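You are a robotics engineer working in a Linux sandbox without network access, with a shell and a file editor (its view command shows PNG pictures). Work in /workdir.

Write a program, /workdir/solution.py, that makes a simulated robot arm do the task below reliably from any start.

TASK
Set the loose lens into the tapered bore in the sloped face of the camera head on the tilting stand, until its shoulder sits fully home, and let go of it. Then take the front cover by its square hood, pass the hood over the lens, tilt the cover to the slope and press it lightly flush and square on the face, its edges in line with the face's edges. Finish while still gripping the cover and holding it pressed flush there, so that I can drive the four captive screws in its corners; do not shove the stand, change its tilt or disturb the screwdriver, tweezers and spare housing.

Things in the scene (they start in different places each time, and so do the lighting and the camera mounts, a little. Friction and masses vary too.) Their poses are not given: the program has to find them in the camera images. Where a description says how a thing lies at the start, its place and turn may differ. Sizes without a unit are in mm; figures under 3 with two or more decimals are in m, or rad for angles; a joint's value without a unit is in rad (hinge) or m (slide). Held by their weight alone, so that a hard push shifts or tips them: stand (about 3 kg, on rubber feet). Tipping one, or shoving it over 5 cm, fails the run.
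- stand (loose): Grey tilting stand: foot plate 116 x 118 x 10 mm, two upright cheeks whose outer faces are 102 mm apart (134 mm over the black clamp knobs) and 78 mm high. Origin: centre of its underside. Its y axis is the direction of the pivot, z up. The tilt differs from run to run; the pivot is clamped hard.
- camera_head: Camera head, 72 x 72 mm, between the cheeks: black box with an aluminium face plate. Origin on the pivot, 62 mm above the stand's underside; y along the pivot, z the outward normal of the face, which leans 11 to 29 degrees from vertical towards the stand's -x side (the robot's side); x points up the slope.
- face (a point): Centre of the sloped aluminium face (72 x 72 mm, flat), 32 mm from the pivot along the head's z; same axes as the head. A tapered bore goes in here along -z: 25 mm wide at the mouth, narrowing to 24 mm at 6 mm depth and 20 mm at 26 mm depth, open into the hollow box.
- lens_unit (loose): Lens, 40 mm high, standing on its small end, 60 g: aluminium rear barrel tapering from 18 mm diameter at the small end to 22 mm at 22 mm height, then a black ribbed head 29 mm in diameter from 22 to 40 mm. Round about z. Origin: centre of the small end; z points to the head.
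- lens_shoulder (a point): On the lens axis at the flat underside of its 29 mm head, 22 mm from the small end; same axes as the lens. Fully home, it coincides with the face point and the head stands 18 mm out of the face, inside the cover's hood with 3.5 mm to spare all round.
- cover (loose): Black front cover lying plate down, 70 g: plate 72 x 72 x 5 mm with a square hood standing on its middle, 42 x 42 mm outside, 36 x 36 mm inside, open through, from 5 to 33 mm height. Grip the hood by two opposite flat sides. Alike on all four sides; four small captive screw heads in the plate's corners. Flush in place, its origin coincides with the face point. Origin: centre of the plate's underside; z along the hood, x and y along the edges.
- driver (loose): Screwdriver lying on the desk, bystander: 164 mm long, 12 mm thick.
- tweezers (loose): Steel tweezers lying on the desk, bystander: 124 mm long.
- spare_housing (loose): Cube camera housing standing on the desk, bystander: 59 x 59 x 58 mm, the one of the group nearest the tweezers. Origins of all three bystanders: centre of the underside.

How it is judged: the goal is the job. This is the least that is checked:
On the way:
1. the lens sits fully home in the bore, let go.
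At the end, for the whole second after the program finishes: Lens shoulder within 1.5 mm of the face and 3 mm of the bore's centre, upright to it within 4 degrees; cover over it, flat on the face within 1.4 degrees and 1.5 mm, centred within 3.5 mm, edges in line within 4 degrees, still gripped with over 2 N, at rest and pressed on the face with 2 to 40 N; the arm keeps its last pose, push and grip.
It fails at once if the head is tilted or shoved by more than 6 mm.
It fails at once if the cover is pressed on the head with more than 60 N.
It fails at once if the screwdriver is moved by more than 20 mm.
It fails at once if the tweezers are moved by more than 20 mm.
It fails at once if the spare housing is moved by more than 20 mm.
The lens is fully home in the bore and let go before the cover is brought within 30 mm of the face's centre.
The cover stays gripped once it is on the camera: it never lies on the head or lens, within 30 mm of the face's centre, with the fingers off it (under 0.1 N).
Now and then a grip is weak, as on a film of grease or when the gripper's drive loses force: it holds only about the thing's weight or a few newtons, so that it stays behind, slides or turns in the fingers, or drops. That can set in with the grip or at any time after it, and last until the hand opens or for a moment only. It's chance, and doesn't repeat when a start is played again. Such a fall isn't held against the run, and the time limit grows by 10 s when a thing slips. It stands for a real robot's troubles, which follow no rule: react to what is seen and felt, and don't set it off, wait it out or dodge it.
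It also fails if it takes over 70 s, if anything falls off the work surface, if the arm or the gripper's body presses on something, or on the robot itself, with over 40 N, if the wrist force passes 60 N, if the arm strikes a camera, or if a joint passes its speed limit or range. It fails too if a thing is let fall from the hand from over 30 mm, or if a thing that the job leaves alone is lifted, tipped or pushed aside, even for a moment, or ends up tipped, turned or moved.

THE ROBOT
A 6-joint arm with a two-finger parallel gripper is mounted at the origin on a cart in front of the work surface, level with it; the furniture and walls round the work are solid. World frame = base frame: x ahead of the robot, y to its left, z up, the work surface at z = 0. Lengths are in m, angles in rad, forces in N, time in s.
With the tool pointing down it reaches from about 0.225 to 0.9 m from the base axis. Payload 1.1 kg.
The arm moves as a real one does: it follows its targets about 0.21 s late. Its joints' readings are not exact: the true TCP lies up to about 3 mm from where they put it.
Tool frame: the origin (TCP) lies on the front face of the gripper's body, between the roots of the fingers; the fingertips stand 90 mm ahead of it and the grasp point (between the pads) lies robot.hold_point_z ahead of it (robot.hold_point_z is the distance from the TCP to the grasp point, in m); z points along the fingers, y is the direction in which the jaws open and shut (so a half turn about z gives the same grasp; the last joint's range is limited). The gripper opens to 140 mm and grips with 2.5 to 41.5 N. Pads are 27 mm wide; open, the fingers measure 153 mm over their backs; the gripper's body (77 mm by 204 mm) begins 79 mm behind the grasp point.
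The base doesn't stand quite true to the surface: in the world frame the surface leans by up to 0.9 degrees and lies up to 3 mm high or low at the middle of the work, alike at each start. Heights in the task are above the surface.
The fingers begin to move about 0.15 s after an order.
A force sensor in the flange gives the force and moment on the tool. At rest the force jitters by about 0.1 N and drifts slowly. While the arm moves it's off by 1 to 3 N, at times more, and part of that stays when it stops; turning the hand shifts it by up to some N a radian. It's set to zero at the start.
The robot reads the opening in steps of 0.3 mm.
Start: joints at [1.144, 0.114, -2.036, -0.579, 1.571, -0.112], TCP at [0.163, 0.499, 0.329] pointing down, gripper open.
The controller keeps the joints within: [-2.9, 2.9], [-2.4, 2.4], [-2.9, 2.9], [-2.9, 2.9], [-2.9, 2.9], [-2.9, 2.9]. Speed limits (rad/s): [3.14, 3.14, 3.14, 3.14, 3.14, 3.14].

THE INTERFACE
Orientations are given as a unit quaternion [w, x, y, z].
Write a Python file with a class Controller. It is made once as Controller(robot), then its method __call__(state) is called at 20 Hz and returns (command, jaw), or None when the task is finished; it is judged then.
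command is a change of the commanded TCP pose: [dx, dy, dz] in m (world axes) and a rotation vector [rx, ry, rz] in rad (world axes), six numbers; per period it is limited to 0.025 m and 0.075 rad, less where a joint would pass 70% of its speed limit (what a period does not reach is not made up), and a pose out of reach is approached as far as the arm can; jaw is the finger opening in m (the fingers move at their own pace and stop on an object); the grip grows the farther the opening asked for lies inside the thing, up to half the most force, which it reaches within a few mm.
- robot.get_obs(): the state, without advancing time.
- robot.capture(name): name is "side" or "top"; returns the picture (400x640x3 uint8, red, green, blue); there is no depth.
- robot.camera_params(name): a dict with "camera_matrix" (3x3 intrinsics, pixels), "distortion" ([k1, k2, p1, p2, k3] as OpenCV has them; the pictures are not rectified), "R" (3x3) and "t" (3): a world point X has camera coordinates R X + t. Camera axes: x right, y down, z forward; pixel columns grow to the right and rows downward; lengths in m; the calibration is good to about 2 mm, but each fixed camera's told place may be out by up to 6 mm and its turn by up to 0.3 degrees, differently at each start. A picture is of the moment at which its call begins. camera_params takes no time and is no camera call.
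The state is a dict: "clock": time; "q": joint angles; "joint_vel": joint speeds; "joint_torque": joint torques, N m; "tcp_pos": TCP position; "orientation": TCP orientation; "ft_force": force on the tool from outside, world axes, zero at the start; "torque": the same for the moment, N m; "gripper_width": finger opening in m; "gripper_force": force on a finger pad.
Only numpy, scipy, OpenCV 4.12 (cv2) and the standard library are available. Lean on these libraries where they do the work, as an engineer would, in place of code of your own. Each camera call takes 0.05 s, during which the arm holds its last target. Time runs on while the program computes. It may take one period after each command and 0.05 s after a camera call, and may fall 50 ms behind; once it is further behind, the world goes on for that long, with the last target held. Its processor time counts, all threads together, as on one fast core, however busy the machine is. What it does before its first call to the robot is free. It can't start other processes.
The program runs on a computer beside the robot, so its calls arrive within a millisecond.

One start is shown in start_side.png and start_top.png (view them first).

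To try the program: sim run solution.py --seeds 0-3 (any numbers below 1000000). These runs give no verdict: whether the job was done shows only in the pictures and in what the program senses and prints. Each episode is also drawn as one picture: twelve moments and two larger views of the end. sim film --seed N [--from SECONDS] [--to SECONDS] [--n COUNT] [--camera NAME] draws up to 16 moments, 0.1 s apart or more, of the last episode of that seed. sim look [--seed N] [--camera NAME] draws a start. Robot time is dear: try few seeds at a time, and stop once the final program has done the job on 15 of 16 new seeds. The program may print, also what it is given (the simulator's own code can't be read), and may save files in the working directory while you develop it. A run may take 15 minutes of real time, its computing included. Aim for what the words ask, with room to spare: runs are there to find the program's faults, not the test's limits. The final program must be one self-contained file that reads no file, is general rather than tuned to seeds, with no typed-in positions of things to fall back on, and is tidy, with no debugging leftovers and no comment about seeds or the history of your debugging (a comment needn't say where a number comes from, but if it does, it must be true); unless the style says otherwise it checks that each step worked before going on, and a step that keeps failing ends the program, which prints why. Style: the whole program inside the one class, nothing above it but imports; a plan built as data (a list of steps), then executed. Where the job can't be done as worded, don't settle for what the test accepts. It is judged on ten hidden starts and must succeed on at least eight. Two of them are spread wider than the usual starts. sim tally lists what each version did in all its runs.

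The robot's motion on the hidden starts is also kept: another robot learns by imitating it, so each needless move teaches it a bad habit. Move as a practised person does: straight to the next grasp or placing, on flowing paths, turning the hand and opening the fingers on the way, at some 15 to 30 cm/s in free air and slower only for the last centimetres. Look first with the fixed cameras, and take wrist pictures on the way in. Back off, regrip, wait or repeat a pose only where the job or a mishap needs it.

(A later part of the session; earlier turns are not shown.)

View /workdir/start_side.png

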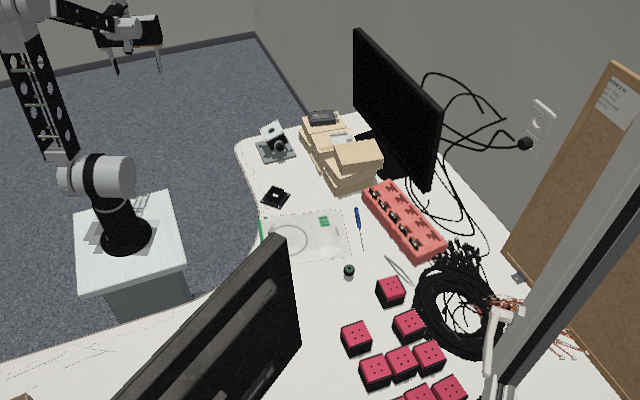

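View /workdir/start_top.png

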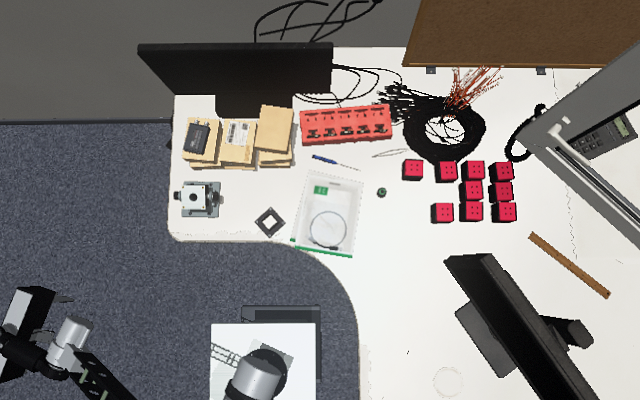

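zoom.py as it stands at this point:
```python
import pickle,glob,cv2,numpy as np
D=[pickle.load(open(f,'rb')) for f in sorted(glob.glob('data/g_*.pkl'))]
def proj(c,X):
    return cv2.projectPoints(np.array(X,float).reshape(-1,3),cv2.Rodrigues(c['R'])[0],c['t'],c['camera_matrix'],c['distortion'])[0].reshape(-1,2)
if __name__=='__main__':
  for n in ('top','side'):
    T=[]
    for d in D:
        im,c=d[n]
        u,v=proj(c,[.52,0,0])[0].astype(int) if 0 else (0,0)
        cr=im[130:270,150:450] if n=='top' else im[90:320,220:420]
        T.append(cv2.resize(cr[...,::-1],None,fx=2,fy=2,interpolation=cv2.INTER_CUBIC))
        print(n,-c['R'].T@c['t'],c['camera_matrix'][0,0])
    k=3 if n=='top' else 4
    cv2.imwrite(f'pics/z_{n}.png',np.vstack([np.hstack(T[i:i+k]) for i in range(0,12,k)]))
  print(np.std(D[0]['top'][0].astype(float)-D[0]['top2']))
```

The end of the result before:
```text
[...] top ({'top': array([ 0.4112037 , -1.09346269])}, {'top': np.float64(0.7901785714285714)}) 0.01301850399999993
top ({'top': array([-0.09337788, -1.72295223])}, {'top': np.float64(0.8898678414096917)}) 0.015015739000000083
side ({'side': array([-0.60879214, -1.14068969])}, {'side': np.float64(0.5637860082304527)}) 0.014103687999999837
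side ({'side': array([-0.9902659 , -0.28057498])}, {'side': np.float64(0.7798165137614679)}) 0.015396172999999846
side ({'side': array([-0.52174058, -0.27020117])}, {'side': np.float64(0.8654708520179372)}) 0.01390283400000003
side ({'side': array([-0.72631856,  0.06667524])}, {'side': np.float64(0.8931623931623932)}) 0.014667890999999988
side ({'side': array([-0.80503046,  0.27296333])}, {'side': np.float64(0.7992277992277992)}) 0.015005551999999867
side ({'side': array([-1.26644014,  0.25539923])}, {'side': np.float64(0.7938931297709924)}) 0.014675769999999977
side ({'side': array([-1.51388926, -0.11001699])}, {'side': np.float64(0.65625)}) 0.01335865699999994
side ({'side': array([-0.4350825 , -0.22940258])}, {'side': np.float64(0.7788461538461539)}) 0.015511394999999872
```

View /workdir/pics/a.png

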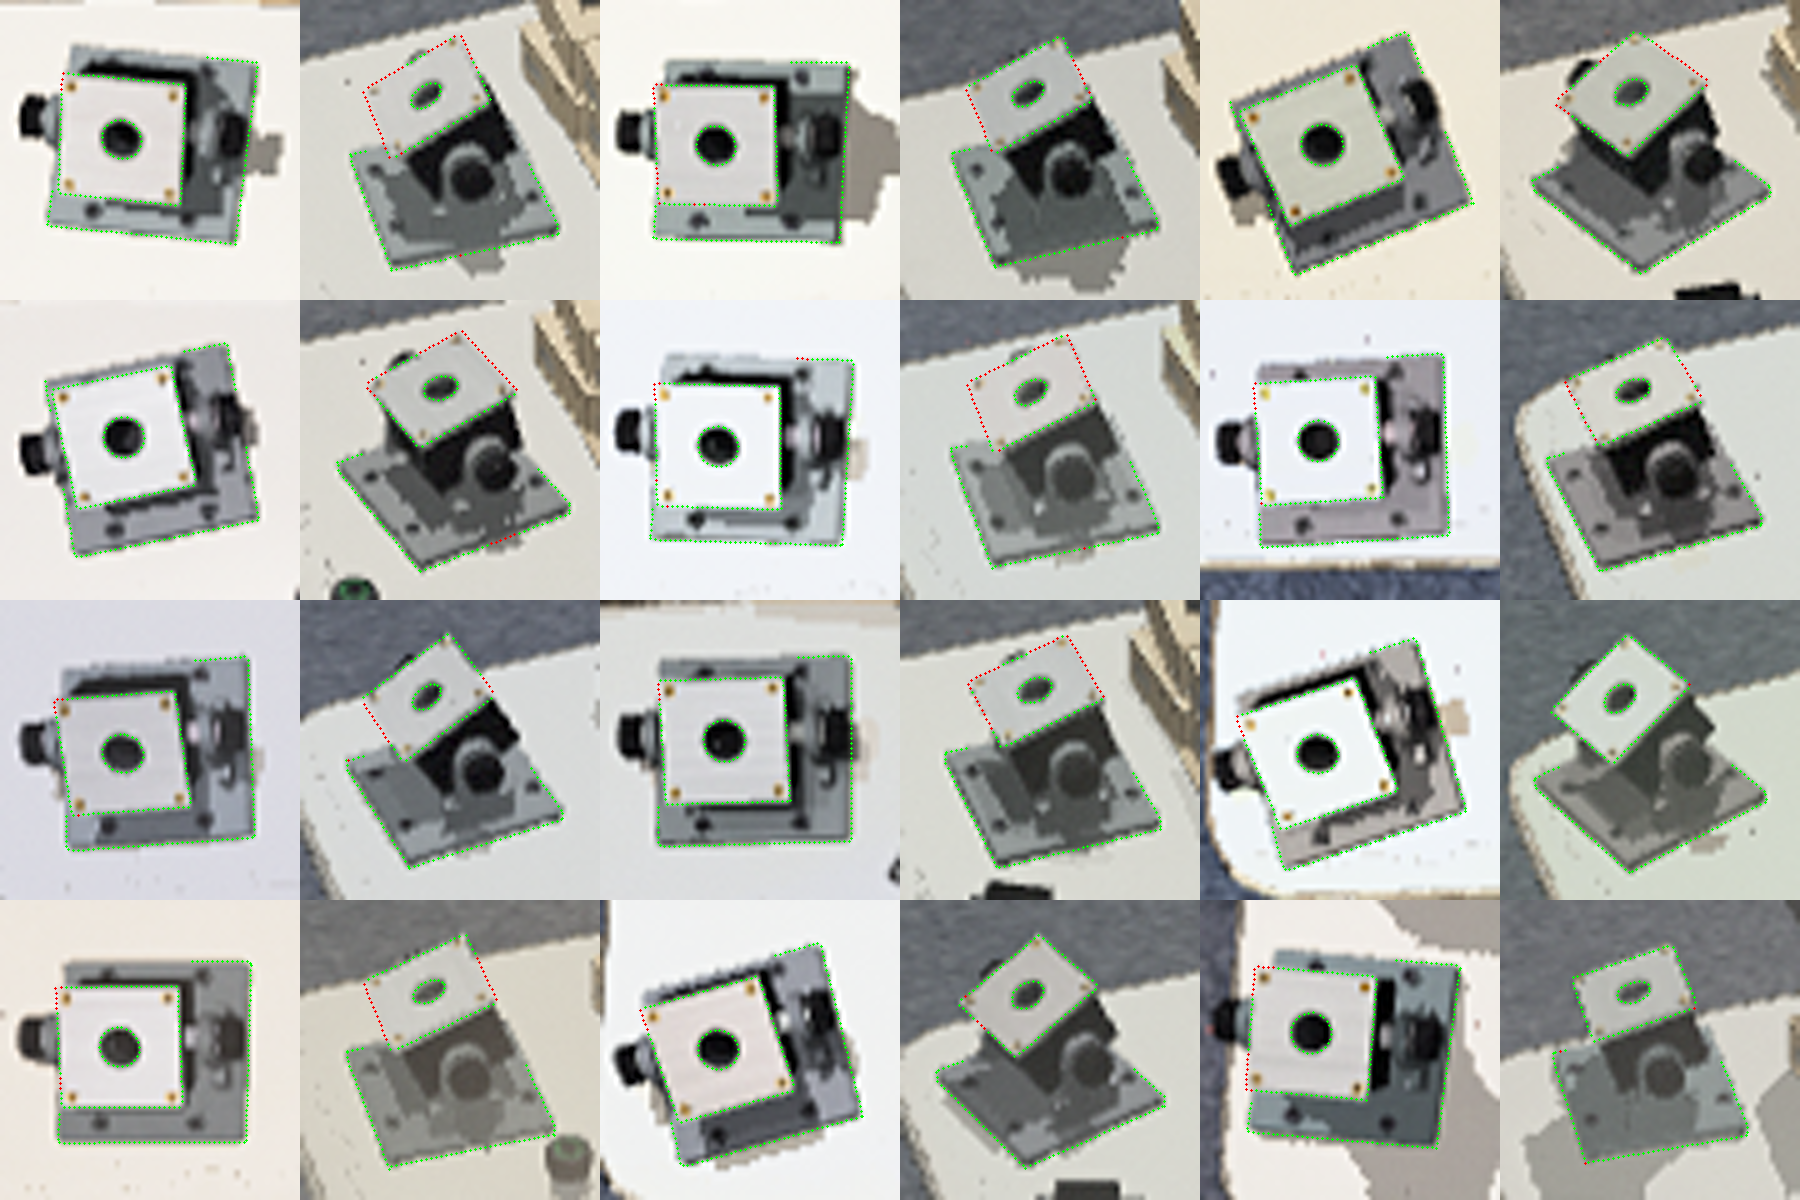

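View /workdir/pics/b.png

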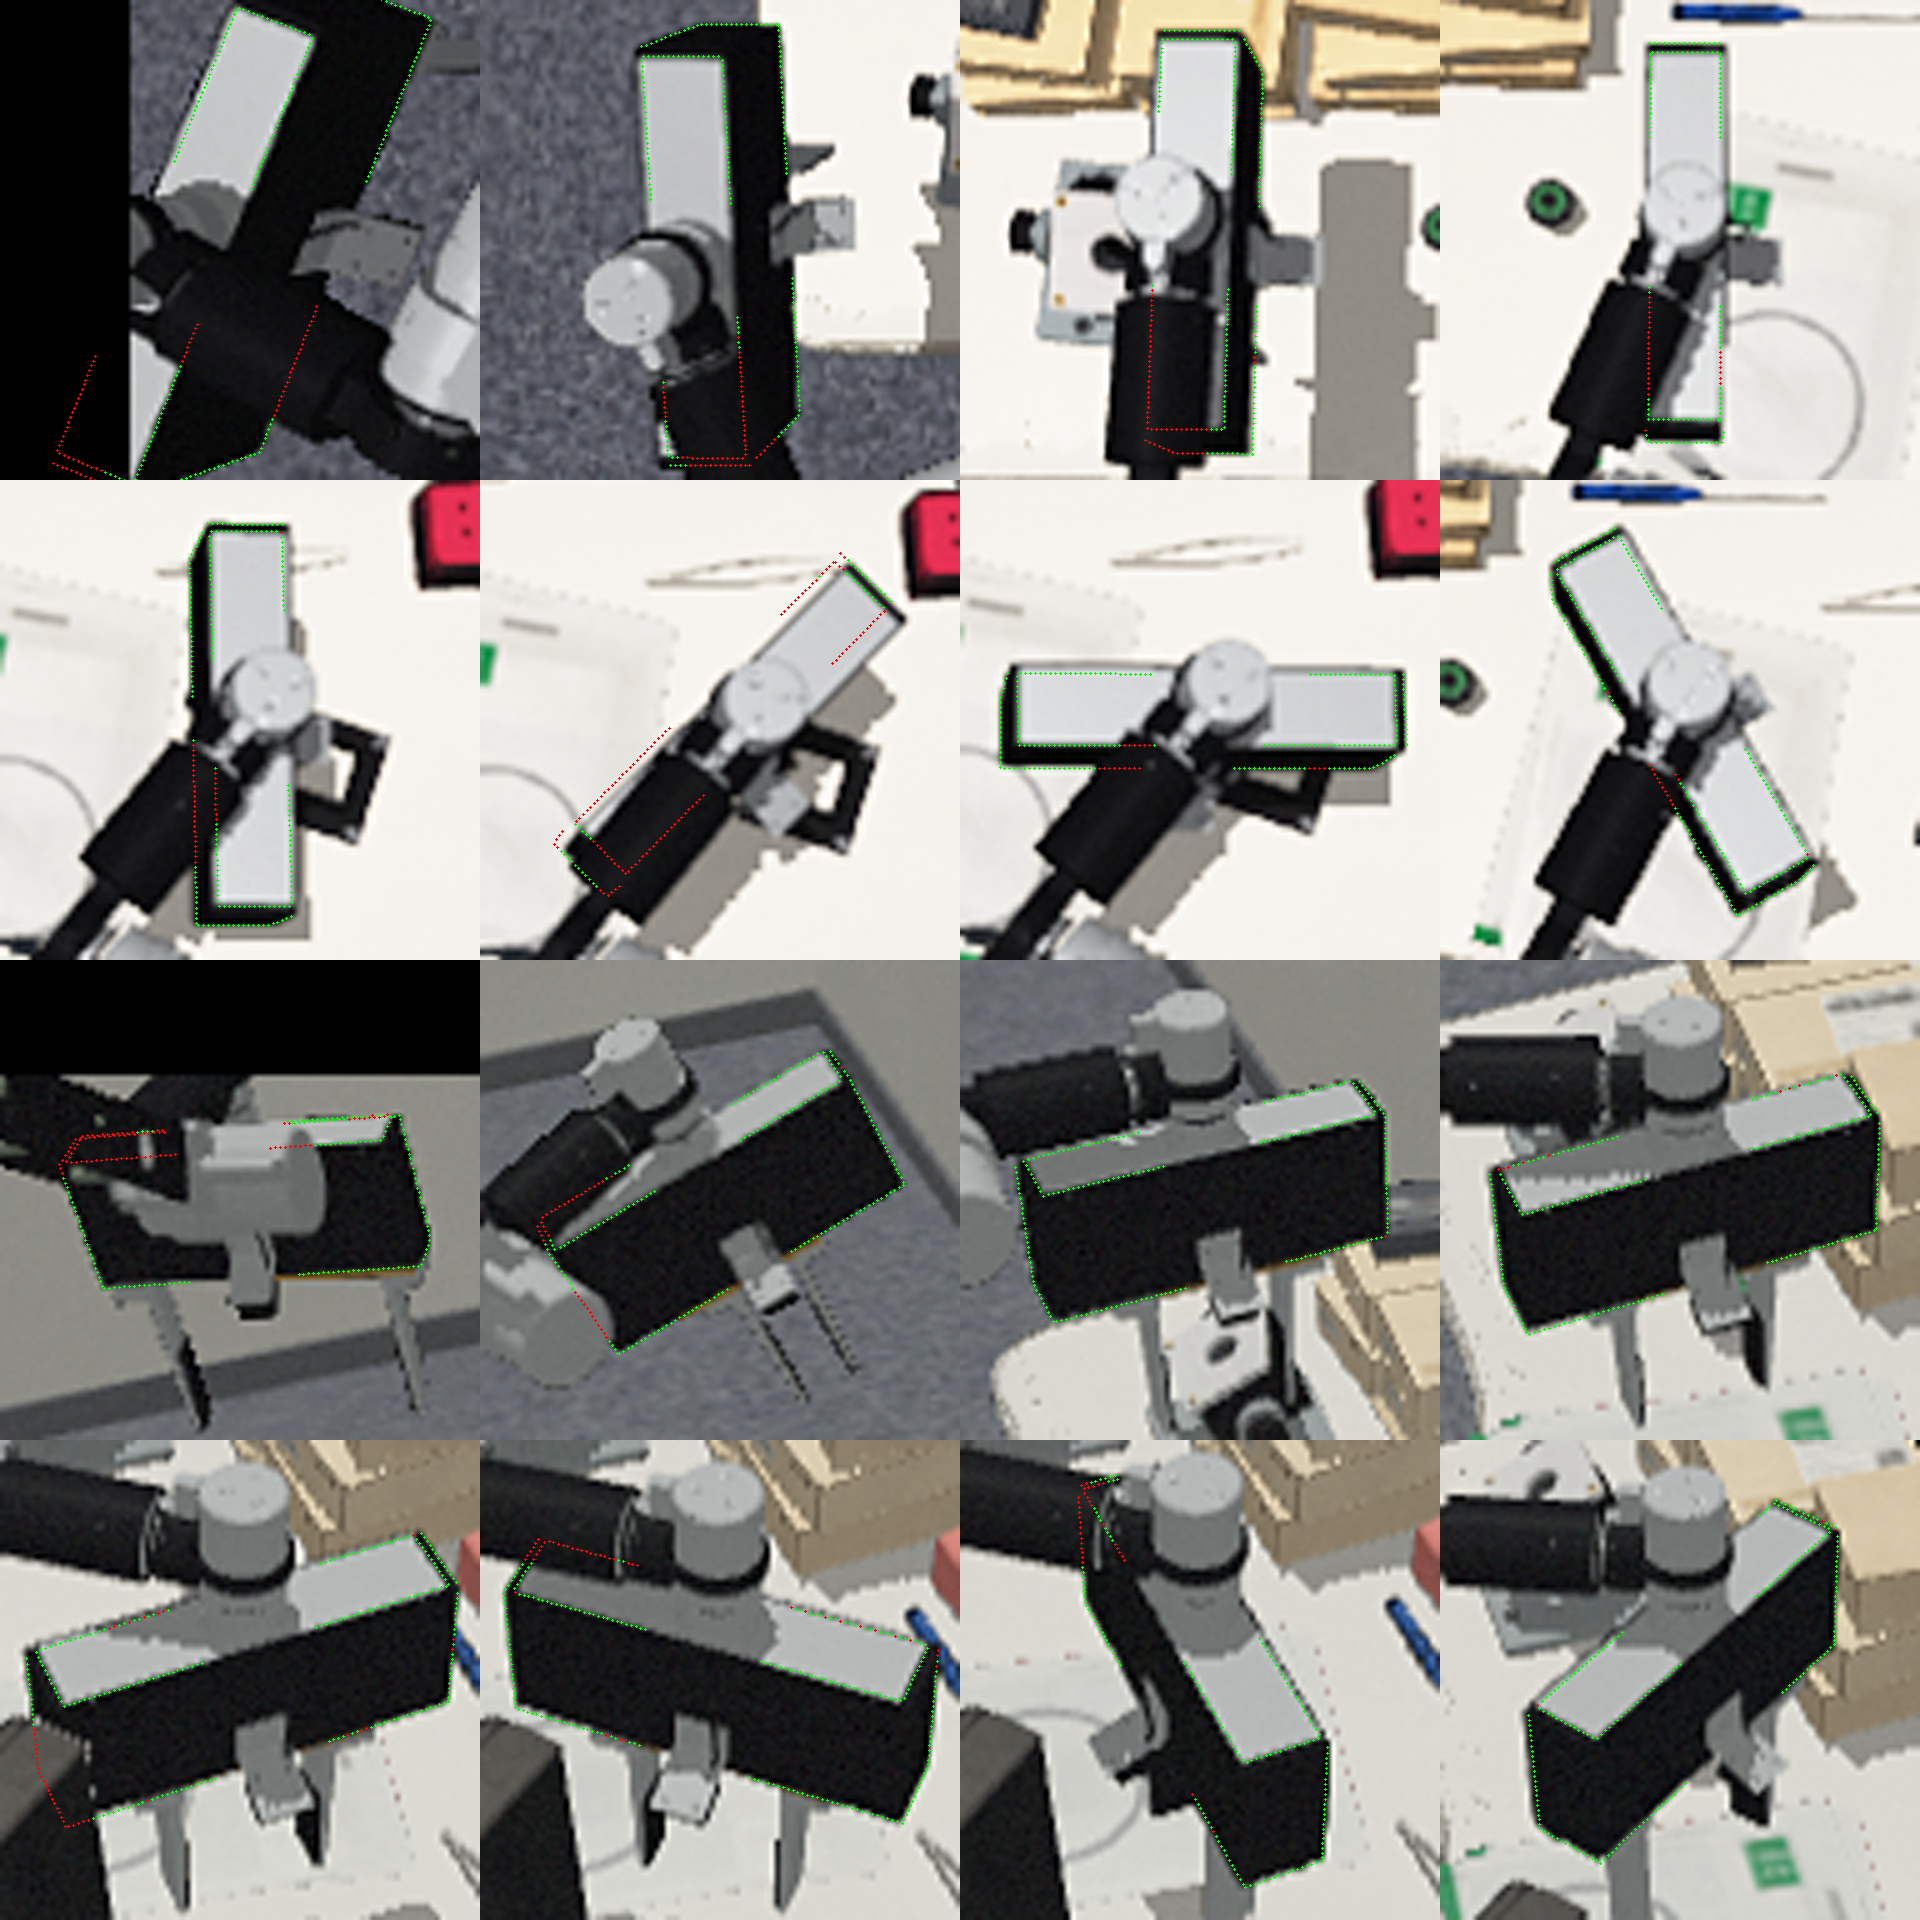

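```bash
cd /workdir; cat > solution.py <<'E'
import itertools
from types import SimpleNamespace

import cv2
import numpy as np
from scipy import interpolate, optimize
from scipy.spatial.transform import Rotation


class Controller:
    """Seats the lens in the camera head, then holds the cover pressed flush over it.

    Things are found by fitting their outlines in both pictures. The hand's outline is fitted too
    while it travels, which takes out the cameras' mounting errors. Touch guides the last
    millimetres. A pose is (position, Rotation); the hand's position is midway between the fingertips.
    """

    PERIOD = 0.05
    FINGER = np.array([0, 0, 0.09])
    UP = np.array([0, 0, 1.0])
    FLIP = Rotation.from_euler('x', np.pi)
    SPEED, ACCELERATION, TURN_RATE = 0.26, 0.6, 0.85
    ATTEMPTS = 4

    # width: across the grip; grip, seat: heights on the part of the fingertips and of the flat that
    # meets the face; hover: height of that flat over the face where the carry ends.
    PARTS = {
        'lens': SimpleNamespace(width=0.029, grip=0.0265, seat=0.022, hover=0.030),
        'cover': SimpleNamespace(width=0.042, grip=0.011, seat=0.0, hover=0.027),
    }

    def __init__(self, robot):
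        self.robot = robot
        self.shapes = self._make_shapes()
        self.told = {name: robot.camera_params(name) for name in ('top', 'side')}
        self.cameras = dict(self.told)
        self.next_camera = itertools.cycle(self.told)
        self.errors = np.zeros(17)
        self.things, self.hand_views, self.grip = {}, [], None
        self.plan = [
            # name, action, arguments, step to go back to if it fails
            ('survey', self._survey, (), 'survey'),
            ('take lens', self._take, ('lens',), 'take lens'),
            ('carry lens', self._carry, ('lens',), 'take lens'),
            ('seat lens', self._seat_lens, (), 'take lens'),
            ('take cover', self._take, ('cover',), 'take cover'),
            ('carry cover', self._carry, ('cover',), 'take cover'),
            ('press cover', self._press_cover, (), 'take cover'),
        ]
        self.commands = self._execute()

    def __call__(self, state):
        self.state = state
        return next(self.commands, None)

    def _execute(self):
        for name, action, arguments, _ in self.plan:
            self.step = name
            fault = yield from action(*arguments)
            print(name, round(self.state['clock'], 2), fault)
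            if fault:
                return

    # ---------------------------------------------------------------- steps

    def _survey(self):
        self.pictures = {name: self.robot.capture(name) for name in self.cameras}
        for kind in ('stand', 'lens', 'cover'):
            thing = self._find(kind, self.pictures)
            if thing is None:
                return f'the {kind} is not to be seen'
            self.things[kind] = thing
        self._calibrate()
        self.jaw = self.state['gripper_width']
        yield np.zeros(6), self.jaw
        self.target = self._hand()

    def _take(self, kind):
        part, thing = self.PARTS[kind], self.things[kind]
        turn = self._grasp_turn(kind)

        def grasp():
            return thing.pos + part.grip * self.UP, self._lean() * turn

        self.jaw = part.width + 0.024
        yield from self._glide(grasp, self.things['stand'].pos[2] + 0.075, look=True)
        yield from self._wait(0.15)
        self.jaw = part.width - 0.012
        for _ in range(30):
            yield self._command(grasp())
            if self.state['gripper_force'] > 12:
                break
        yield from self._wait(0.1)
        self.grip = SimpleNamespace(kind=kind, pose=self._hand())
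        if abs(self.state['gripper_width'] - part.width) > 0.003:
            return f'the fingers missed the {kind}'

    def _carry(self, kind):
        part = self.PARTS[kind]
        face, head = self._face()
        x = (head.inv() * self.target[1]).apply([1, 0, 0])
        spin = np.arctan2(x[1], x[0])
        self.grip.spin = spin if kind == 'lens' else np.round(spin / (np.pi / 2)) * np.pi / 2
        height = self._over_face(part.hover)[0][2] + 0.035
        yield from self._glide(lambda: self._over_face(part.hover), height, look=True, end_speed=0.02)

    def _seat_lens(self):
        gap = self.PARTS['lens'].hover
        zero = self.state['ft_force']
        while gap > -0.006:
            gap -= 0.0005
            yield self._command(self._over_face(gap))
            if self._face()[1].inv().apply(self.state['ft_force'] - zero)[2] > 4:
                break
        yield from self._wait(0.6)
        self.jaw = 0.055
        yield from self._wait(0.4)

    def _press_cover(self):
        gap = self.PARTS['cover'].hover
        zero = self.state['ft_force']
        while gap > -0.006:
            gap -= 0.0005
            yield self._command(self._over_face(gap))
            if self._face()[1].inv().apply(self.state['ft_force'] - zero)[2] > 4:
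                break
        yield from self._wait(1.5)
        for tip in ((.01, 0), (.02, 0), (0, 0), (-.01, 0), (-.02, 0), (0, 0), (0, .01), (0, .02), (0, 0), (0, -.01), (0, -.02), (0, 0)):
            yield self._command(self._over_face(gap, tip=tip))
            yield from self._wait(0.55)

    # ---------------------------------------------------------------- poses

    def _hand(self):
        rot = Rotation.from_quat(self.state['orientation'], scalar_first=True)
        return self.state['tcp_pos'] + rot.apply(self.FINGER), rot

    def _lean(self):
        slope_x, slope_y = self.errors[15:]
        return Rotation.from_rotvec([slope_y, -slope_x, 0])

    def _face(self):
        stand = self.things['stand']
        return self._model('stand', stand.pos, stand.angles)[0][1]

    def _seat_in_hand(self):
        """Centre of the held part's seating flat in the hand's frame; the jaws centre it along y."""
        pos, rot = self.grip.pose
        seat = self.things[self.grip.kind].pos + self.PARTS[self.grip.kind].seat * self.UP
        return rot.inv().apply(seat - pos) * (1, 0, 1)

    def _over_face(self, gap, aside=(0, 0), tip=(0, 0)):
        """Hand pose that holds the part's seat a gap above the face, shifted and tipped in face axes."""
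        face, head = self._face()
        rot = head * Rotation.from_rotvec([*tip, 0]) * Rotation.from_euler('z', self.grip.spin) * self.FLIP
        return face + head.apply([*aside, gap]) - rot.apply(self._seat_in_hand()), rot

    def _grasp_turn(self, kind):
        """The downward hand orientation that best avoids the stand and the clutter, with little turning."""
        part, thing = self.PARTS[kind], self.things[kind]
        x = self.target[1].apply([1, 0, 0])
        now, bearing = np.arctan2(x[1], x[0]), np.arctan2(thing.pos[1], thing.pos[0])
        yaws = np.radians(np.arange(-180, 180, 15)) if kind == 'lens' else thing.angles[0] + np.arange(-3, 3) * np.pi / 2
        reach = 500 * part.width + 30
        blocks = (np.mgrid[-32:32:7j, -114:114:21j, -110:-88:3j],          # body
                  np.mgrid[-90:-40:6j, -25:25:5j, -100:-70:3j],            # bracket on its side
                  np.mgrid[-20:20:5j, -reach:reach:11j, -45:-12:3j])       # open fingers
        hand = np.vstack([block.reshape(3, -1).T for block in blocks]) / 1000
        clutter = {name: self._clutter(picture) for name, picture in self.pictures.items()}
        face, head = self._face()

        def cost(yaw):
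            points = thing.pos + part.grip * self.UP + (Rotation.from_euler('z', yaw) * self.FLIP).apply(hand)
            filled = np.min([self._sample(mask, self._project(name, points)[None])[0] for name, mask in clutter.items()], 0)
            local = head.inv().apply(points - face)
            local[:, :2] = abs(local[:, :2])
            on_stand = sum((local < corner).all(1) for corner in ((0.04, 0.04, 0.004), (0.03, 0.07, -0.01), (0.018, 0.018, 0.022)))
            return filled.sum() + 3 * on_stand.sum() + abs(yaw - now) + 1.2 * abs(yaw - np.pi / 2)

        return Rotation.from_euler('z', min(yaws[abs(yaws - bearing) < 2.5], key=cost)) * self.FLIP

    # ---------------------------------------------------------------- motion

    def _command(self, pose):
        """One period's order, which moves the target towards a pose no faster than the arm can follow."""
        pos, rot = self.target
        turn = (pose[1] * rot.inv()).as_rotvec()
        tcp = pos - rot.apply(self.FINGER)
        step = pose[0] - pose[1].apply(self.FINGER) - tcp
        share = 1 / max(1, np.linalg.norm(step) / 0.02, np.linalg.norm(turn) / 0.055)
        rot = Rotation.from_rotvec(share * turn) * rot
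        self.target = tcp + share * step + rot.apply(self.FINGER), rot
        return share * np.r_[step, turn], self.jaw

    def _wait(self, seconds):
        for _ in range(round(seconds / self.PERIOD)):
            yield self._command(self.target)

    @staticmethod
    def _ease(x):
        x = np.clip(x, 0, 1)
        return x * x * (3 - 2 * x)

    def _arc(self, start, end, height, end_speed):
        """Timed arc that leaves and arrives along the fingers: rows of (x, y, z, share of the turn) over time."""
        corners = [pos - rot.apply(self.UP) * max(height - pos[2], 0) for pos, rot in (start, end)]
        if start[0][2] > height:
            corners[1] = corners[1] + 0.6 * (start[0][2] - height) * self.UP
            corners[0] = 0.9 * start[0] + 0.1 * corners[1]
        curve = interpolate.BSpline([0, 0, 0, 0.5, 1, 1, 1], [start[0], *corners, end[0]], 2)
        points = curve(np.linspace(0, 1, 200))
        chords = np.diff(points, axis=0)
        lengths = np.linalg.norm(chords, axis=1) + 1e-9
        way = np.r_[0, np.cumsum(lengths)]
        straight = min(0.035, way[-1] / 4)
        shares = self._ease((way - straight) / (way[-1] - 2 * straight))
        turning = np.gradient(shares, way) * (end[1] * start[1].inv()).magnitude()
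        bending = np.r_[0, np.linalg.norm(np.diff(chords / lengths[:, None], axis=0), axis=1) / lengths[1:], 0]
        speeds = np.minimum(self.TURN_RATE / (abs(turning) + 1e-6), np.sqrt(self.ACCELERATION / (bending + 1e-6)))
        speeds = np.minimum(speeds, np.minimum(self.SPEED, 0.035 + 3.5 * (way[-1] - way)))
        speeds[0], speeds[-1] = 0, end_speed
        for v, ds in ((speeds, lengths), (speeds[::-1], lengths[::-1])):
            for i, d in enumerate(ds):
                v[i + 1] = min(v[i + 1], np.sqrt(v[i] ** 2 + 2 * self.ACCELERATION * d))
        times = np.r_[0, np.cumsum(2 * lengths / (speeds[1:] + speeds[:-1]))]
        return interpolate.make_interp_spline(times, np.c_[points, shares], k=1), times[-1]

    def _glide(self, goal, height, look=False, end_speed=0.0):
        """Sweeps over a height to goal(), which pictures taken on the way keep improving."""
        start, end = self.target, goal()
        arc, duration = self._arc(start, end, height, end_speed)
        elapsed, looked, shift = 0.0, 0.0, np.zeros(3)
        while elapsed < duration:
            elapsed += self.PERIOD
            shoot = look and looked + 0.25 < elapsed < duration - 0.2 and self._near_work()
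            # A picture holds the target for a period, so the target is set half a period ahead before it.
            *pos, share = arc(min(elapsed + shoot * self.PERIOD / 2, duration))
            latest = goal()
            shift += 0.4 * (latest[0] - end[0] - shift)
            yield self._command((pos + share * shift, (latest[1] * start[1].inv()) ** share * start[1]))
            if shoot:
                self._sight_hand(next(self.next_camera))
                looked = elapsed = elapsed + self.PERIOD

    def _near_work(self):
        return any(np.linalg.norm(self._hand()[0] - thing.pos) < 0.3 for thing in self.things.values())

    # ---------------------------------------------------------------- finding things

    def _model(self, kind, pos, angles):
        """The shapes of a thing with their poses. The stand is placed by the centre of its face."""
        lean = self._lean()
        if kind == 'lens':
            return [('lens', (pos, lean))]
        turn = lean * Rotation.from_rotvec([0, 0, angles[0]])
        if kind == 'cover':
            return [('cover', (pos, turn))]
        head = turn * Rotation.from_rotvec([0, -angles[1], 0])
        foot = pos - head.apply([0, 0, 0.032]) - turn.apply([0, 0, 0.062])
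        return [('face', (pos, head)), ('bore', (pos, head)), ('foot', (foot, turn))]

    def _find(self, kind, pictures):
        """Looks for a thing anywhere in reach; gives its place, its angles and its pixel in each view."""
        # rings of (inner radius, outer radius, bright or dark), their height, the thing's, and angles to try
        rings, level, height, guesses = {
            'stand': ([(0, 10, -1), (17, 30, 1)], 0.092, 0.092, [(yaw, 0.35) for yaw in np.arange(-1.2, 1.21, 0.12)]),
            'cover': ([(0, 10, 1), (24, 33, -1), (54, 60, 1)], 0.012, 0, [(yaw,) for yaw in np.arange(0, 1.5, 0.13)]),
            'lens': ([(0, 13, -1), (20, 27, 1)], 0.031, 0, [()]),
        }[kind]
        images = {name: self._brightness(picture) for name, picture in pictures.items()}
        for spot in self._spots(images['top'], rings, level):
            pos = spot + (height - level) * self.UP
            if kind == 'lens' and self._green('top', pictures['top'], spot) < 3:
                continue
            scores = [self._slide('top', images['top'], self._model(kind, pos, g), 2)[0] for g in guesses]
            if max(scores) < 0.5:
                continue
            angles, shifts, support = self._fit(images, lambda a: self._model(kind, pos, a), guesses[np.argmax(scores)], 8)
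            if support['top'] < 0.62:
                continue
            if kind == 'stand':
                height = 0.062 + 0.032 * np.cos(angles[1])
            pixels = {n: self._project(n, pos)[0] + shifts[n] for n in images if support[n] > 0.55}
            return SimpleNamespace(pos=pos, angles=angles, height=height, pixels=pixels)
        return None

    def _spots(self, image, rings, level):
        """Places in reach where the top picture shows the given bright and dark rings, best first."""
        camera = self.cameras['top']
        pixel_mm = 1000 * ((-camera['R'].T @ camera['t'])[2] - level) / camera['camera_matrix'][0, 0]
        radius = np.hypot(*np.mgrid[-20:21, -20:21]) * pixel_mm
        bright, dark = [], []
        for inner, outer, sign in rings:
            kernel = ((radius >= inner) & (radius <= outer)).astype(np.float32)
            (bright if sign > 0 else dark).append(cv2.filter2D(image, -1, kernel / kernel.sum()))
        score = np.min(bright, 0) - np.max(dark, 0)
        rows, cols = np.nonzero((score == cv2.dilate(score, np.ones((11, 11)))) & (score > 35))
        spots = [self._unproject('top', (cols[i], rows[i]), level) for i in np.argsort(-score[rows, cols])]
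        return [spot for spot in spots if 0.25 < np.hypot(*spot[:2]) < 0.88][:8]

    def _green(self, name, picture, point):
        """Number of pixels near a point that are as green as the lens's front ring."""
        patch = cv2.getRectSubPix(picture, (13, 13), tuple(self._project(name, point)[0].round())).astype(int)
        return np.count_nonzero(patch[..., 1] - np.maximum(patch[..., 0], patch[..., 2]) > 18)

    @staticmethod
    def _clutter(picture):
        """Mask of the cardboard and red things, which are warmer in colour than the desk."""
        picture = picture.astype(np.float32) + 10
        warmth = picture[..., 0] / picture[..., 2]
        desk = np.median(warmth[picture[..., 1] > np.percentile(picture[..., 1], 85) - 1])
        return (warmth > 1.12 * desk).astype(np.float32)

    # ---------------------------------------------------------------- cameras

    def _sight_hand(self, name):
        pose, tcp = self._hand(), self.state['tcp_pos']
        image = self._brightness(self.robot.capture(name))
        model = [('lid', (tcp, pose[1])), ('body', (tcp, pose[1]))]
        _, shifts, support = self._fit({name: image}, lambda _: model, (), 5)
        if support[name] > 0.5:
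            middle = tcp + pose[1].apply([0, 0, -0.07])
            self.hand_views.append((name, middle, self._project(name, middle)[0] + shifts[name]))
            self._calibrate()

    def _calibrate(self):
        """Adjusts the cameras (turn, place, zoom), the desk's plane and the things' places to all that was seen."""
        things = list(self.things.values())
        spread = np.r_[([0.0025] * 3 + [0.003] * 3 + [0.002]) * 2, 0.003, 0.008, 0.008]
        middle = np.mean([thing.pos[:2] for thing in things], 0)

        def misfit(x):
            self.errors = x[:17]
            terms = [self.errors / spread]
            for thing, place in zip(things, x[17:].reshape(-1, 3)):
                thing.pos = place
                terms.append([(place[2] - thing.height - x[14] - x[15:17] @ (place[:2] - middle)) / 0.0005])
            for (name, told), error in zip(self.told.items(), x[:14].reshape(2, 7)):
                turn = cv2.Rodrigues(error[:3])[0]
                self.cameras[name] = dict(told, R=turn @ told['R'], t=turn @ told['t'] + error[3:6],
                                          camera_matrix=told['camera_matrix'] * (1 + error[6], 1 + error[6], 1))
                seen = [(thing.pos, thing.pixels[name], 0.2) for thing in things if name in thing.pixels]
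                seen += [(point, pixel, 0.3) for view, point, pixel in self.hand_views if view == name]
                if seen:
                    points, pixels, noise = map(np.array, zip(*seen))
                    terms.append(((self._project(name, points) - pixels) / noise[:, None]).ravel())
            return np.concatenate(terms)

        start = np.concatenate([self.errors] + [thing.pos for thing in things])
        misfit(optimize.least_squares(misfit, start, x_scale=0.003, loss='soft_l1', f_scale=2, max_nfev=3).x)

    def _project(self, name, points):
        camera = self.cameras[name]
        return cv2.projectPoints(np.reshape(points, (-1, 3)), camera['R'], camera['t'],
                                 camera['camera_matrix'], camera['distortion'])[0][:, 0]

    def _unproject(self, name, pixel, height):
        camera = self.cameras[name]
        xy = cv2.undistortPoints(np.array([[pixel]], float), camera['camera_matrix'], camera['distortion'])
        eye, ray = -camera['R'].T @ camera['t'], camera['R'].T @ np.append(xy, 1)
        return eye + ray * (height - eye[2]) / ray[2]

    # ---------------------------------------------------------------- outline fitting

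    @staticmethod
    def _make_shapes():
        """Each shape: its convex pieces, pieces that may hide it, and 1 if darker than its surround, else -1."""
        def box(*spans):
            return np.array(list(itertools.product(*[(-s, s) if np.isscalar(s) else s for s in spans]))) / 1000

        def drum(radius, *heights):
            around = np.linspace(0, 2 * np.pi, 24, endpoint=False)
            return np.array([(radius * np.cos(a), radius * np.sin(a), h) for h in heights for a in around]) / 1000

        quarters = Rotation.from_euler('z', np.arange(4) * np.pi / 2)
        cover = [q.apply(piece) for q in quarters for piece in (box((18, 36), 36, (0, 5)), box((18, 21), 21, (0, 33)))]
        uprights = [box(20, 51, (10, 78)), box(18, 68, (44, 80)), box(48, 38, (30, 108))]
        wrist = [drum(34, -95, -200), box((-85, -15), 20, (-50, 15))]
        return {
            'lens': ([drum(14.5, 22, 40)], [], 1),
            'cover': (cover, [], 1),
            'foot': ([box(58, 59, (0, 10))], uprights, 1),
            'face': ([box(36, 36, (0,))], [], -1),
            'bore': ([drum(12.5, 0)], [], 1),
            'lid': ([box(18.5, 97, (-98,))], wrist, -1),
            'body': ([box(20, 102, (-97, -15))], wrist + [box(24.5, 103, (-98,))], 1),
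        }

    @staticmethod
    def _brightness(picture):
        """The red channel, in which the lens's green is dark and cardboard is bright."""
        return picture[..., 0].astype(np.float32)

    @staticmethod
    def _sample(image, pixels):
        return cv2.remap(image, pixels.astype(np.float32), None, cv2.INTER_LINEAR, borderMode=cv2.BORDER_REPLICATE)

    def _outline(self, name, shape, pose):
        """Points a pixel apart on a shape's visible outline, and the picture directions from dark to bright."""
        pieces, screens, sign = self.shapes[shape]
        pos, rot = pose
        hulls = []
        for piece in pieces + screens:
            px = self._project(name, pos + rot.apply(piece))
            order = cv2.convexHull(px.astype(np.float32), returnPoints=False).ravel()
            sides = np.roll(px[order], -1, 0) - px[order]
            lengths = np.linalg.norm(sides, axis=1)
            hulls.append((piece[order], px[order], sides[:, ::-1] * (1, -1) / lengths[:, None], lengths))
        points, normals = [], []
        for corners, _, outward, lengths in hulls[:len(pieces)]:
            ends = np.r_[0, np.cumsum(lengths)]
            along = np.interp(np.arange(0.5, ends[-1]), ends, np.arange(len(ends)))
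            side, share = along.astype(int), (along % 1)[:, None]
            points.append(corners[side] * (1 - share) + np.roll(corners, -1, 0)[side] * share)
            normals.append(outward[side])
        points, normals = np.vstack(points), np.vstack(normals)
        beside = self._project(name, pos + rot.apply(points)) + normals
        free = np.all([(beside @ outward.T > (px * outward).sum(1)).any(1) for _, px, outward, _ in hulls], 0)
        return points[free], sign * normals[free]

    def _trace(self, name, model):
        points, normals = zip(*[self._outline(name, shape, pose) for shape, pose in model])
        return points, np.vstack(normals)

    def _pixels(self, name, model, points):
        return self._project(name, np.vstack([pos + rot.apply(p) for (_, (pos, rot)), p in zip(model, points)]))

    def _slide(self, name, image, model, reach):
        """The best contrast along a model's outline within a reach in pixels, and the shift that gives it."""
        points, normals = self._trace(name, model)
        shifts = np.mgrid[-reach:reach + 1, -reach:reach + 1].reshape(2, -1).T
        px = self._pixels(name, model, points) + shifts[:, None]
        scores = np.tanh((self._sample(image, px + normals) - self._sample(image, px - normals)) / 70).mean(1)
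        return scores.max(), shifts[scores.argmax()]

    def _edges(self, image, px, normals):
        """The nearby dark-to-bright edge for each outline pixel, and a weight for how clear it is."""
        steps = np.arange(-2.5, 2.6, 0.25)
        profile = self._sample(image, px[:, None] + steps[:, None] * normals[:, None])
        rise, steps = profile[:, 4:] - profile[:, :-4], steps[2:-2]
        best, peak = steps[rise.argmax(1)], rise.max(1)
        mass = np.clip(rise - 0.4 * peak[:, None], 0, None) * (abs(steps - best[:, None]) < 1.1) + 1e-9
        return px + normals * (mass @ steps / mass.sum(1))[:, None], np.clip((peak - 12) / 30, 0, 1) * (abs(best) < 1.8)

    def _fit(self, images, build, guess, reach):
        """Fits build(angles) to the images, letting it shift and swell a little in each.

        Gives the angles and, for each image, the shift and the share of the outline that lies on an edge.
        """
        count = len(guess)
        first = [(*self._slide(name, image, build(guess), reach)[1], 0.0) for name, image in images.items()]
        x = prior = np.concatenate([guess, *first])
        spread = np.array([0.2] * count + [3, 3, 0.1] * len(images))

        def outlines(x):
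            model = build(x[:count])
            return [(self._pixels(name, model, points) + view[:2] + view[2] * normals, normals)
                    for name, (points, normals), view in zip(images, traces, x[count:].reshape(-1, 3))]

        def misses(x):
            return [(((px - edge) * normals).sum(1), weight) for (px, normals), (edge, weight) in zip(outlines(x), edges)]

        def misfit(x):
            return np.concatenate([miss * weight / 0.3 for miss, weight in misses(x)] + [(x - prior) / spread])

        for _ in range(3 + count):
            traces = [self._trace(name, build(x[:count])) for name in images]
            edges = [self._edges(image, *outline) for image, outline in zip(images.values(), outlines(x))]
            x = optimize.least_squares(misfit, x, x_scale=spread, loss='cauchy', f_scale=1.5, max_nfev=5, ftol=1e-3).x
        support = [np.mean((weight > 0.3) & (abs(miss) < 0.7)) for miss, weight in misses(x)]
        return x[:count], dict(zip(images, x[count:].reshape(-1, 3)[:, :2])), dict(zip(images, support))
E
cat > wrap.txt <<'E'

import pickle, time, copy
Base = Controller
class Spy:
    def __init__(s, r): s.r = r; s.shots = []; s.hold_point_z = r.hold_point_z
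    def camera_params(s, n): return s.r.camera_params(n)
    def get_obs(s): return s.r.get_obs()
    def capture(s, n):
        st = s.r.get_obs(); im = s.r.capture(n); s.shots.append((n, st, im, getattr(s.c, 'step', ''))); return im
class Controller(Base):
    def __init__(s, robot):
        spy = Spy(robot); spy.c = s; s.log = []; s.step = ''
        super().__init__(spy)
        def tag(name, f):
            def g(*a):
                s.step = name
                return (yield from f(*a))
            return g
        s.plan = [(p[0], tag(p[0], p[1]), *p[2:]) for p in s.plan]
    def __call__(s, st):
        t = time.process_time()
        try: out = super().__call__(st)
        except Exception:
            import traceback; print(traceback.format_exc()); out = None
        e = dict(st=st, step=s.step, cpu=time.process_time() - t, target=getattr(s, 'target', None), jaw=getattr(s, 'jaw', 0), things={k: v.pos.copy() for k, v in s.things.items()})
        if 'stand' in s.things: e['face'] = s._face()
        if s.grip: e['seat'] = s._seat_in_hand()
        s.log.append(e)
        if out is None:
            key = abs(int(s.told['top']['t'][0] * 1e6))
            print('log', key)
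            pickle.dump(dict(log=s.log, shots=s.robot.shots, told=s.told, cams=s.cameras, things=s.things, errors=s.errors, views=s.hand_views), open('data/r_%d.pkl' % key, 'wb'))
        return out
E
cat > go.sh <<'E'
cat solution.py wrap.txt $2 > dev.py; sim run dev.py --seeds $1
E
cat > show.py <<'E'
import pickle,sys,numpy as np
from scipy.spatial.transform import Rotation as Ro
np.set_printoptions(suppress=True,linewidth=200)
d=pickle.load(open(f'data/r_{sys.argv[1]}.pkl','rb'));a,b,k=float(sys.argv[2]),float(sys.argv[3]),int(sys.argv[4])
f=lambda v,n=1:' '.join(f'{x:6.{n}f}' for x in v)
print((d['errors']*1e3).round(1),{k:(v.pos.round(4),np.degrees(v.angles).round(1)) for k,v in d['things'].items()},len(d['views']),len(d['shots']))
for e in [e for e in d['log'] if a<=e['st']['clock']<=b and e['target']][::k]:
    s=e['st'];R=Ro.from_quat(s['orientation'],scalar_first=True);p=s['tcp_pos']+R.apply([0,0,.09]);fp,H=e['face'];Hi=H.inv()
    q=Hi.apply(p+R.apply(e['seat'])-fp) if 'seat' in e and 'take' not in e['step'] else p
    print(f"{s['clock']:5.2f} {e['step'][:7]}",f(q*1e3),'|e',f(Hi.apply(p-e['target'][0])*1e3),'|tilt',f(np.degrees(Hi.apply(R.apply([0,0,-1]))[:2])),'|F',f(Hi.apply(s['ft_force'])),'|M',f(Hi.apply(s['torque']),2),f"w{s['gripper_width']*1e3:.1f} g{s['gripper_force']:.1f} c{e['cpu']*1e3:.0f}")
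E
cat > t3.py <<'E'
from zoom import *
from solution import *
import time
class Fake:
    def __init__(s,d): s.d=d
    def capture(s,n): return s.d[n][0]
    def camera_params(s,n): return s.d[n][1]
if __name__=='__main__':
  for d in D:
    c=Controller(Fake(d));t=time.process_time();c(d['st']);t1=time.process_time();c(d['st']);t2=time.process_time()
    print(round(t1-t,2),round(t2-t1,2),[(v.pos.round(3),np.degrees(v.angles).round(1),len(v.pixels)) for k,v in c.things.items()],(c.errors[14:]*1e3).round(1),[round(c._grasp_turn(k).as_euler('ZYX',degrees=True)[0]) for k in('lens','cover')])
E
python3 t3.py | sed 's/array//g' && bash go.sh 0
```

```text
survey 0.0 None
0.49 0.03 [(([0.535, 0.126, 0.092]), ([-5.4, 23.6]), 2), (([ 0.559, -0.067, -0.   ]), ([], dtype=float64), 2), (([ 0.488, -0.395,  0.   ]), ([71.]), 2)] [0. 0. 0.] [30, 71]
survey 0.0 None
0.32 0.02 [(([0.521, 0.171, 0.092]), ([-2.8, 20.8]), 2), (([ 0.617, -0.272, -0.   ]), ([], dtype=float64), 2), (([ 0.56 , -0.058,  0.   ]), ([77.4]), 2)] [0. 0. 0.] [15, -13]
survey 0.0 None
0.35 0.02 [(([0.503, 0.151, 0.092]), ([21.4, 16.6]), 2), (([ 0.451, -0.458, -0.   ]), ([], dtype=float64), 2), (([ 0.499, -0.   ,  0.   ]), ([79.6]), 2)] [0. 0. 0.] [90, -10]
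survey 0.0 None
0.31 0.02 [(([0.527, 0.111, 0.092]), ([10.9, 12.6]), 2), (([ 0.432, -0.001, -0.   ]), ([], dtype=float64), 2), (([ 0.404, -0.391,  0.   ]), ([46.4]), 2)] [0. 0. 0.] [90, 46]
survey 0.0 None
0.35 0.03 [(([0.504, 0.14 , 0.092]), ([-3.5, 19.9]), 2), (([ 0.51 , -0.065, -0.   ]), ([], dtype=float64), 2), (([ 0.413, -0.373,  0.   ]), ([30.3]), 2)] [0. 0. 0.] [45, 30]
survey 0.0 None
0.32 0.02 [(([0.466, 0.162, 0.092]), ([ 2.6, 11.3]), 2), (([ 0.571, -0.076, -0.   ]), ([], dtype=float64), 2), (([ 0.572, -0.393,  0.   ]), ([14.6]), 2)] [0. 0. 0.] [15, 105]
survey 0.0 None
0.44 0.03 [(([0.493, 0.18 , 0.092]), ([ 5.5, 26.2]), 2), (([ 0.417, -0.443, -0.   ]), ([], dtype=float64), 2), (([ 0.469, -0.028,  0.   ]), ([25.4]), 2)] [0. 0. 0.] [90, 115]
survey 0.0 None
0.34 0.03 [(([0.535, 0.129, 0.092]), ([ 0.9, 17.1]), 2), (([ 0.489, -0.461, -0.   ]), ([], dtype=float64), 2), (([ 0.476, -0.005,  0.   ]), ([60.2]), 2)] [0. 0. 0.] [90, 60]
survey 0.0 None
0.35 0.02 [(([0.479, 0.216, 0.092]), ([17., 25.]), 2), (([ 0.465, -0.039, -0.   ]), ([], dtype=float64), 2), (([ 0.454, -0.409,  0.   ]), ([65.5]), 2)] [0. 0. 0.] [90, 65]
survey 0.0 None
0.33 0.02 [(([0.499, 0.17 , 0.092]), ([-1.3, 18.5]), 2), (([ 0.556,  0.054, -0.   ]), ([], dtype=float64), 2), (([ 0.442, -0.376,  0.   ]), ([67.2]), 2)] [0. 0. 0.] [0, 67]
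survey 0.0 None
0.33 0.02 [(([0.501, 0.209, 0.092]), ([16.4, 23.3]), 2), (([ 0.459, -0.363, -0.   ]), ([], dtype=float64), 2), (([0.49 , 0.059, 0.   ]), ([68.9]), 2)] [0. 0. 0.] [90, 69]
survey 0.0 None
0.33 0.02 [(([0.513, 0.23 , 0.092]), ([-4.3, 11.7]), 2), (([ 0.473,  0.049, -0.   ]), ([], dtype=float64), 2), (([ 0.376, -0.475,  0.   ]), ([34.2]), 2)] [0. 0. 0.] [90, -56]
seed 0: ran (26.99 s, 0.14 s of it while the program computed)
  peaks (forces smoothed over 0.04 s; joint_speed as a share of its limit): {'wrist_N': 17.93, 'joint_speed': 0.34}
  printed:
    survey 0.29 None
    take lens 4.59 None
    carry lens 6.39 None
    seat lens 8.14 None
    take cover 11.74 None
    carry cover 14.69 None
    press cover 25.69 None
    log 148946
seed 0 drawn, picture: /workdir/pics/film_14_0.png
1 run
```

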